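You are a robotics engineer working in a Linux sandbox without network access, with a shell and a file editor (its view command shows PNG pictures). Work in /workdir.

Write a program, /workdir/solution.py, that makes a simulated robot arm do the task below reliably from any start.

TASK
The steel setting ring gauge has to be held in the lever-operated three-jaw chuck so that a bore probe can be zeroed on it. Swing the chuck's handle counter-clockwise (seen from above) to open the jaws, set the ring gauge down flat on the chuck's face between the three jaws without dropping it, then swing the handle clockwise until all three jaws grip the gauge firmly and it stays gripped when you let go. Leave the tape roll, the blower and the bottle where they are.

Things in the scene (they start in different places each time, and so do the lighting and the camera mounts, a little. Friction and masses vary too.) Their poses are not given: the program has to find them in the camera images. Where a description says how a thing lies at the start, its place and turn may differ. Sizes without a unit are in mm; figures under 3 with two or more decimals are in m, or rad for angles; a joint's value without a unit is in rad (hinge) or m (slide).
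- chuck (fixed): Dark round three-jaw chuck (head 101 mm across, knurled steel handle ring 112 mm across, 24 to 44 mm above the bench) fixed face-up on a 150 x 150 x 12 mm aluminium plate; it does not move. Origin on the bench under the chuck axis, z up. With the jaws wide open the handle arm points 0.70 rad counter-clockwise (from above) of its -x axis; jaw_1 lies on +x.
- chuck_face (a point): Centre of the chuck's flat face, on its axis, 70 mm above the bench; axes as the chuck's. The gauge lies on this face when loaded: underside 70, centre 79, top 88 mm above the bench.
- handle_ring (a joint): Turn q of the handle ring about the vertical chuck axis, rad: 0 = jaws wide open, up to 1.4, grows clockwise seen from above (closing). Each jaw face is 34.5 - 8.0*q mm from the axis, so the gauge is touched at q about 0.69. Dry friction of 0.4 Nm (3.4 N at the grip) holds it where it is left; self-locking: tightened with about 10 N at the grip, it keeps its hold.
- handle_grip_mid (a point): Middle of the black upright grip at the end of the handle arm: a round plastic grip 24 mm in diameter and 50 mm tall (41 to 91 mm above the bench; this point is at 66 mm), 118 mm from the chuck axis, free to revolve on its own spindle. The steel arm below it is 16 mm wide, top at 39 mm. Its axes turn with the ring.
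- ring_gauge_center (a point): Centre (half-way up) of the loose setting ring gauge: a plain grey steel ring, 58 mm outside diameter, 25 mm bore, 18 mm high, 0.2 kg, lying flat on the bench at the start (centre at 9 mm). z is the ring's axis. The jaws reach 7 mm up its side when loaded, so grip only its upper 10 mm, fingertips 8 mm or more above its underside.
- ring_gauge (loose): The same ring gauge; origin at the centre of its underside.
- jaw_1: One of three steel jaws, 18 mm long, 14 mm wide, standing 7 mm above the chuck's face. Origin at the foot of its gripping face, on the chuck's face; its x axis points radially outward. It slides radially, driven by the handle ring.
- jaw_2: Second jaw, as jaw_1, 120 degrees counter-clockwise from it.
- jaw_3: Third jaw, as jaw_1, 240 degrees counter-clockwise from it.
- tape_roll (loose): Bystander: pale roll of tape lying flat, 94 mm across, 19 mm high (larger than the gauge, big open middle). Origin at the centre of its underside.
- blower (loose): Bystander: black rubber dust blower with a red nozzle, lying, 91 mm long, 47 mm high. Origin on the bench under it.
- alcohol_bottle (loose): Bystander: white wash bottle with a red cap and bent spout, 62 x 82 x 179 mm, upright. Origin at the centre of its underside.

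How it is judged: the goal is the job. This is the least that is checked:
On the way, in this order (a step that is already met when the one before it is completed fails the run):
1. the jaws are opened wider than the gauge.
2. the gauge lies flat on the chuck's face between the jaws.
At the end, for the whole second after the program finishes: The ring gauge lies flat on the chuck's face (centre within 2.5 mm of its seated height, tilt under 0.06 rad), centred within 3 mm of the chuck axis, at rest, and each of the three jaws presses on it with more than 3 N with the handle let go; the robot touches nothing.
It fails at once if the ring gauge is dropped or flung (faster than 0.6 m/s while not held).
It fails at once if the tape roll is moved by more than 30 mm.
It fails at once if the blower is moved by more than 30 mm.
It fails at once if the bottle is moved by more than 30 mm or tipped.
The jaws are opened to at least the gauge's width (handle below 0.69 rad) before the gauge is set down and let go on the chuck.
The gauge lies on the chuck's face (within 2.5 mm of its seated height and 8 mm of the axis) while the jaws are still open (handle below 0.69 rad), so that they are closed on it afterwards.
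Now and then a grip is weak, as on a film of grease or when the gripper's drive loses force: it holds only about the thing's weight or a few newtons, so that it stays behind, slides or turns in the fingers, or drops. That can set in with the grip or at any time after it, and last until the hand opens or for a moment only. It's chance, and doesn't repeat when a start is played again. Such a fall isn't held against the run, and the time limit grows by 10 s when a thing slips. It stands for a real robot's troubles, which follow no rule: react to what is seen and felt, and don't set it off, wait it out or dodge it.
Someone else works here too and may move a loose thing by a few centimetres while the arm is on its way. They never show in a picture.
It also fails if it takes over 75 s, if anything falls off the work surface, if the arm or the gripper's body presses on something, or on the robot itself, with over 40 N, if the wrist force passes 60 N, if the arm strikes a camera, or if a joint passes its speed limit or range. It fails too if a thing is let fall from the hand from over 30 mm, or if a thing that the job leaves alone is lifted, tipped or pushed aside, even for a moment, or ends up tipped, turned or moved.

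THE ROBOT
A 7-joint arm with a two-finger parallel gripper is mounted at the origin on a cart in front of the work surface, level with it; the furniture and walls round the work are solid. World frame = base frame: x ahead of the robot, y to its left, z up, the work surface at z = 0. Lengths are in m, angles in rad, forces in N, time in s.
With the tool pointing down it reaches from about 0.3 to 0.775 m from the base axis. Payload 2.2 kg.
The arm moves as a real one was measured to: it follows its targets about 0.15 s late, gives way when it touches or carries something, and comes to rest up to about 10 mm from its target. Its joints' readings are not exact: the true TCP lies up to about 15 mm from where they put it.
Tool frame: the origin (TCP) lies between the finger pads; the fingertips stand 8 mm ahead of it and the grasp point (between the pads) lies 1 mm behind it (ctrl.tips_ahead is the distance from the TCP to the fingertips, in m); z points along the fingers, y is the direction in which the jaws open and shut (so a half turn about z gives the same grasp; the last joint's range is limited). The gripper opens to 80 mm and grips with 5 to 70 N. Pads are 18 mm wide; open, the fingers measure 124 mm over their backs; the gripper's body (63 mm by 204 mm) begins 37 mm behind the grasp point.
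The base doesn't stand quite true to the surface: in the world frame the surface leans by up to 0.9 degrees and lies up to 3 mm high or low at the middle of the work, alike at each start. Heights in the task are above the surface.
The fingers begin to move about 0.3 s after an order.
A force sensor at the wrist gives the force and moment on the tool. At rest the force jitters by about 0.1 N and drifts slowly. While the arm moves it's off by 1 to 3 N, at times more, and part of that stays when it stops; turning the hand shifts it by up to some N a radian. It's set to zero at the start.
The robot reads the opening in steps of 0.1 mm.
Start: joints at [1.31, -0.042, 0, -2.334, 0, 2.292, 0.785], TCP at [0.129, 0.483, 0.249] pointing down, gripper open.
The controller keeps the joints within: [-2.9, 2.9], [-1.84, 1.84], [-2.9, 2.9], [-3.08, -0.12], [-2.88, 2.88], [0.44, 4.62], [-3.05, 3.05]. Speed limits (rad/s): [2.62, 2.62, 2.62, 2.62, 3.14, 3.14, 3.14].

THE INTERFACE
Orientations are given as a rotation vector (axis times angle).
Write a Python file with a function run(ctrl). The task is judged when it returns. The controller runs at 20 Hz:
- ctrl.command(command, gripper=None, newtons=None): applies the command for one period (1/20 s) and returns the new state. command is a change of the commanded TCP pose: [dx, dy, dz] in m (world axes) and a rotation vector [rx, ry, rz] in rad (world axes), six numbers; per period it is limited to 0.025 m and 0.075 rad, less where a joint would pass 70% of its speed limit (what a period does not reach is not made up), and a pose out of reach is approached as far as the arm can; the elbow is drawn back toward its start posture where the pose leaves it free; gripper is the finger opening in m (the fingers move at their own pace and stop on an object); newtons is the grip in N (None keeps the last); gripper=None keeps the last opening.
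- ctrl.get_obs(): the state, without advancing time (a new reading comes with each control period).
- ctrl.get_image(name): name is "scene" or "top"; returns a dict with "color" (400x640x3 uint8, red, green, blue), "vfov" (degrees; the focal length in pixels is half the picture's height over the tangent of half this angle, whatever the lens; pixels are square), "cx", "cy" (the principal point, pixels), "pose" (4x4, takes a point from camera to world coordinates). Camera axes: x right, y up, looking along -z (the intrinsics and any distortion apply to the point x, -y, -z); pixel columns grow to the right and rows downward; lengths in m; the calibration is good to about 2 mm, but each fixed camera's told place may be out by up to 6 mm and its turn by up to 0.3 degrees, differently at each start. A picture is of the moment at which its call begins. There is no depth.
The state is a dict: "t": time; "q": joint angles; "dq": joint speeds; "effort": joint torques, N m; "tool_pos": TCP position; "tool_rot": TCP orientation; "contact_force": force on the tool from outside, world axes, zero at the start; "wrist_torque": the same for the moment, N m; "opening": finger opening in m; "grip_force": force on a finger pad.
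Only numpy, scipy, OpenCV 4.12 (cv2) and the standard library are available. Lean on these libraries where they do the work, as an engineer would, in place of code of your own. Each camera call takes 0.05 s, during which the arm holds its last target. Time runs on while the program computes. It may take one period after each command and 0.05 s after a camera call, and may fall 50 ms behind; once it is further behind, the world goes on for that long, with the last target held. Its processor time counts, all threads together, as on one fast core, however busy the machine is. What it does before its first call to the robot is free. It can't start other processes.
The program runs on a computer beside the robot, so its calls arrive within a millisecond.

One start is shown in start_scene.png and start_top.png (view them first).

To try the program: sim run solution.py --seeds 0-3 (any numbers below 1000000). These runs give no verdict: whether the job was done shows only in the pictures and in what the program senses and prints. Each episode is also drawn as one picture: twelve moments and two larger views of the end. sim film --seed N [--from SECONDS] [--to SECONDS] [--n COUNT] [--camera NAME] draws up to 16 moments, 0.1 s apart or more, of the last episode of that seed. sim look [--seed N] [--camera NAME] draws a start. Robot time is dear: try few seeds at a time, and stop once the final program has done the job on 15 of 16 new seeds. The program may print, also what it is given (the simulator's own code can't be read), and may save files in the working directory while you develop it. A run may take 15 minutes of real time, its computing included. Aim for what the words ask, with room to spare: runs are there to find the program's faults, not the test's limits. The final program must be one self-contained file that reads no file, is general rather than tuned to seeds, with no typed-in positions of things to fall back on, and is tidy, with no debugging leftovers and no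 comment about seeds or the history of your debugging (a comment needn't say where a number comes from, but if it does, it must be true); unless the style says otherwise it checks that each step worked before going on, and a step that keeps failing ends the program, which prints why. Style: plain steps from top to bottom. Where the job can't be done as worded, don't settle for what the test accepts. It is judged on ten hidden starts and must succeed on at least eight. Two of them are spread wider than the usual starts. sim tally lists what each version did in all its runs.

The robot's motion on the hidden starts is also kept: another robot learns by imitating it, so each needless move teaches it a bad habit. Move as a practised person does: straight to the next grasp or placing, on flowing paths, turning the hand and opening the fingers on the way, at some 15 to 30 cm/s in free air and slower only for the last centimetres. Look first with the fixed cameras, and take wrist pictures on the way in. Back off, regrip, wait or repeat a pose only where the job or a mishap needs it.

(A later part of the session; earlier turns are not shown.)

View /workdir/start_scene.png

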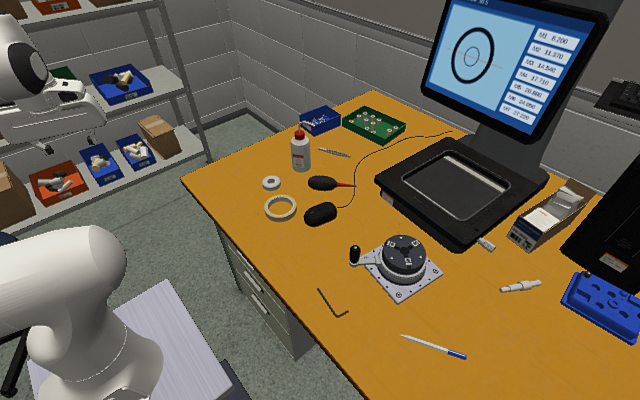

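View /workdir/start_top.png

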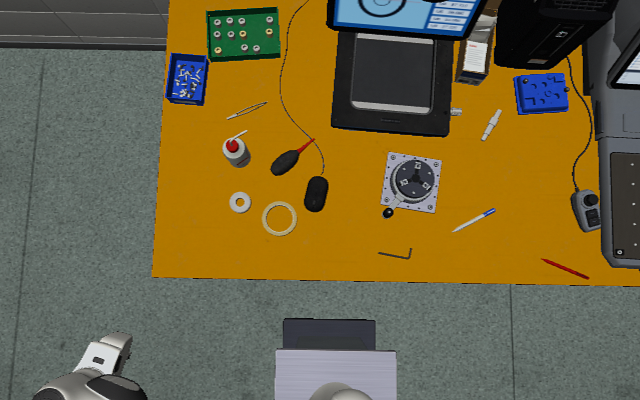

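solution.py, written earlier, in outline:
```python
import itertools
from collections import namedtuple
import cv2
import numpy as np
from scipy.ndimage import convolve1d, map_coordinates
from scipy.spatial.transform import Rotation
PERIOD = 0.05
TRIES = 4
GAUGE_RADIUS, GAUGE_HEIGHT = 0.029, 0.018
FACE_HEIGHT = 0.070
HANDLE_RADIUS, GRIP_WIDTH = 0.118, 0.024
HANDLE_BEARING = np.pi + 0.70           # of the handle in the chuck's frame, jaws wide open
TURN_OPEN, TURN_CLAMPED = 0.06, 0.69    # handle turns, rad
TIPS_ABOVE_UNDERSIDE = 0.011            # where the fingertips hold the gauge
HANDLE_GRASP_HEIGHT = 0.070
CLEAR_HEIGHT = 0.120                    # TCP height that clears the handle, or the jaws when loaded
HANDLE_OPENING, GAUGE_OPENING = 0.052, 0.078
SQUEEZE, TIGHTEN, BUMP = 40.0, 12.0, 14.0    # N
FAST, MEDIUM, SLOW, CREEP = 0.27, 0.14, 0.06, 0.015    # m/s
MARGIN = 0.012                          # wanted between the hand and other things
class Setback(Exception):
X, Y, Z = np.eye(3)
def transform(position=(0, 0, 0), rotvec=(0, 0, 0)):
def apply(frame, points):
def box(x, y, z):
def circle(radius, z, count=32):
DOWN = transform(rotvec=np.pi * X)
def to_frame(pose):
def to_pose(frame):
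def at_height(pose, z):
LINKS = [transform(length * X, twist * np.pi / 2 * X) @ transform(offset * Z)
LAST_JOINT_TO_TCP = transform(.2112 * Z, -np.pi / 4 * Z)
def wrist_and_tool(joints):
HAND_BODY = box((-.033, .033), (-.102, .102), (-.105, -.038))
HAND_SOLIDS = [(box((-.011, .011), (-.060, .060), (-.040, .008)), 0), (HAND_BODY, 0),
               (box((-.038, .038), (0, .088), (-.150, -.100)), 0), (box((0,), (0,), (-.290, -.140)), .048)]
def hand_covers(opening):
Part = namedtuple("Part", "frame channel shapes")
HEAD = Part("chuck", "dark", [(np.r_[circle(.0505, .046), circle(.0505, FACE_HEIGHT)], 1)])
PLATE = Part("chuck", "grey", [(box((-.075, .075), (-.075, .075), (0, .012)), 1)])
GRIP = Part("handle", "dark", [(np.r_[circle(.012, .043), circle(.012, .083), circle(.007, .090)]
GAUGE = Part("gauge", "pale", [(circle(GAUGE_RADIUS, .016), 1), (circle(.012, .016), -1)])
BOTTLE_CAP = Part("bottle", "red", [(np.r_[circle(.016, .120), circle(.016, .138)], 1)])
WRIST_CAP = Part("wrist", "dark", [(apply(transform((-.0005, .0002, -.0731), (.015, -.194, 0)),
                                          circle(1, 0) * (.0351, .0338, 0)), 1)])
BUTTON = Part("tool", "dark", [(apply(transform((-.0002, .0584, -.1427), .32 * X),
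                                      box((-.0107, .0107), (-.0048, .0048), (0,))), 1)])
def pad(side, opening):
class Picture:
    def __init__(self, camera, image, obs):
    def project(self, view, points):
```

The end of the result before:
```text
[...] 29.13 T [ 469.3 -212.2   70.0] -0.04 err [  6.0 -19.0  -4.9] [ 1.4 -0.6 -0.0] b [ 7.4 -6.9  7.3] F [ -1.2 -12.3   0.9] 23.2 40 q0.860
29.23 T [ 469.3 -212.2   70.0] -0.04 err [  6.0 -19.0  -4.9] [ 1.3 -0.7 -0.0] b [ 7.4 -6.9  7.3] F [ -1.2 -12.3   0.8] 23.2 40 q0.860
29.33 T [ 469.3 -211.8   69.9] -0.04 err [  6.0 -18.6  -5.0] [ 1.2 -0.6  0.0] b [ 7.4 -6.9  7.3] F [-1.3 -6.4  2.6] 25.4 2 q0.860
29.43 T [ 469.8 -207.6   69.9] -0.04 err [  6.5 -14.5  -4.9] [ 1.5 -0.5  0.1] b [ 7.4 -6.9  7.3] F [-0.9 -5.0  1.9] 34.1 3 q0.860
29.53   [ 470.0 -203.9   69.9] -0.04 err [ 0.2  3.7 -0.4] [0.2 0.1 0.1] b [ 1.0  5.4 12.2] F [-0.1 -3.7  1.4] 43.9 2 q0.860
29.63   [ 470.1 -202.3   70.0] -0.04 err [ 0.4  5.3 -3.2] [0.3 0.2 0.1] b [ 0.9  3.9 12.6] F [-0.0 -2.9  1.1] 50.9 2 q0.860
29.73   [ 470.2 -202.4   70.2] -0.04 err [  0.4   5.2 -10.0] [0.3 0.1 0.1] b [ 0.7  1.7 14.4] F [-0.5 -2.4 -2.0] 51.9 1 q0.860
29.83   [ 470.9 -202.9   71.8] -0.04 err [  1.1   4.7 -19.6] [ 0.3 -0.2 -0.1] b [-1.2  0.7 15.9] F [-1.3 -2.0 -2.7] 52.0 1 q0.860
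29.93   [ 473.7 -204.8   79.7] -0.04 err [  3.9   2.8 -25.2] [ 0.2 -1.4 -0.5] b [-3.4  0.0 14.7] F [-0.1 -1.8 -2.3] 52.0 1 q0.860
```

```bash
cd /workdir; cat > pc.py <<'E'
import sys,pickle
from solution import *
np.set_printoptions(precision=1,suppress=True,linewidth=190)
out=[]
for s in sys.argv[1:]:
  log,pics,ev=pickle.load(open(f'd/run{s}.pk','rb'))
  for n,k,r,x in ev:
    if n not in('see_placed_gauge','see_fallen_gauge'): continue
    t=log[k-1][0]['t'];c,_,o,im,x0,P=[p for p in pics if p[1]<=t+.001 and p[0]=='scene'][-1]
    p=Picture(c,im,o);sc=Scene();sc.state=x0.copy();sc.cov=P.copy();r2=sc.see_placed_gauge(p)
    print(s,n,t,r,r2,(sc.state[GAUGE_XY]-sc.state[CHUCK_XY])*1e3,sc.state[GAUGE_REST]*1e3,np.sqrt(sc.cov.diagonal()[GAUGE_REST])*1e3)
    ol=sc.visible_outline(p,GAUGE,hand_covers(p.opening)) or sc.visible_outline(p,GAUGE);pts,uv,nn=ol;print(len(uv),p.best_shift('pale',uv,nn,3))
    c=p.project(sc.view(p,'gauge'),np.zeros((1,3)))[0].astype(int);I=cv2.resize(im['color'][c[1]-32:c[1]+22,c[0]-27:c[0]+27,::-1],None,fx=9,fy=9,interpolation=cv2.INTER_CUBIC)
    for u in uv: cv2.circle(I,tuple(((u-c+[27,32]+.5)*9).astype(int)),2,(0,200,0),-1)
    out.append(I)
out+=[out[0]*0]*(-len(out)%4)
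cv2.imwrite('pics/a.png',np.vstack([np.hstack(out[i:i+4]) for i in range(0,len(out),4)]))
E
python3 pc.py 1
```

View /workdir/pics/a.png

```text
1 see_placed_gauge 15.5833 False False [0. 0.] [70.  0.  0.] [  0. 100. 100.]
69 (array([-1, -1]), 0.6145685911178589)
```

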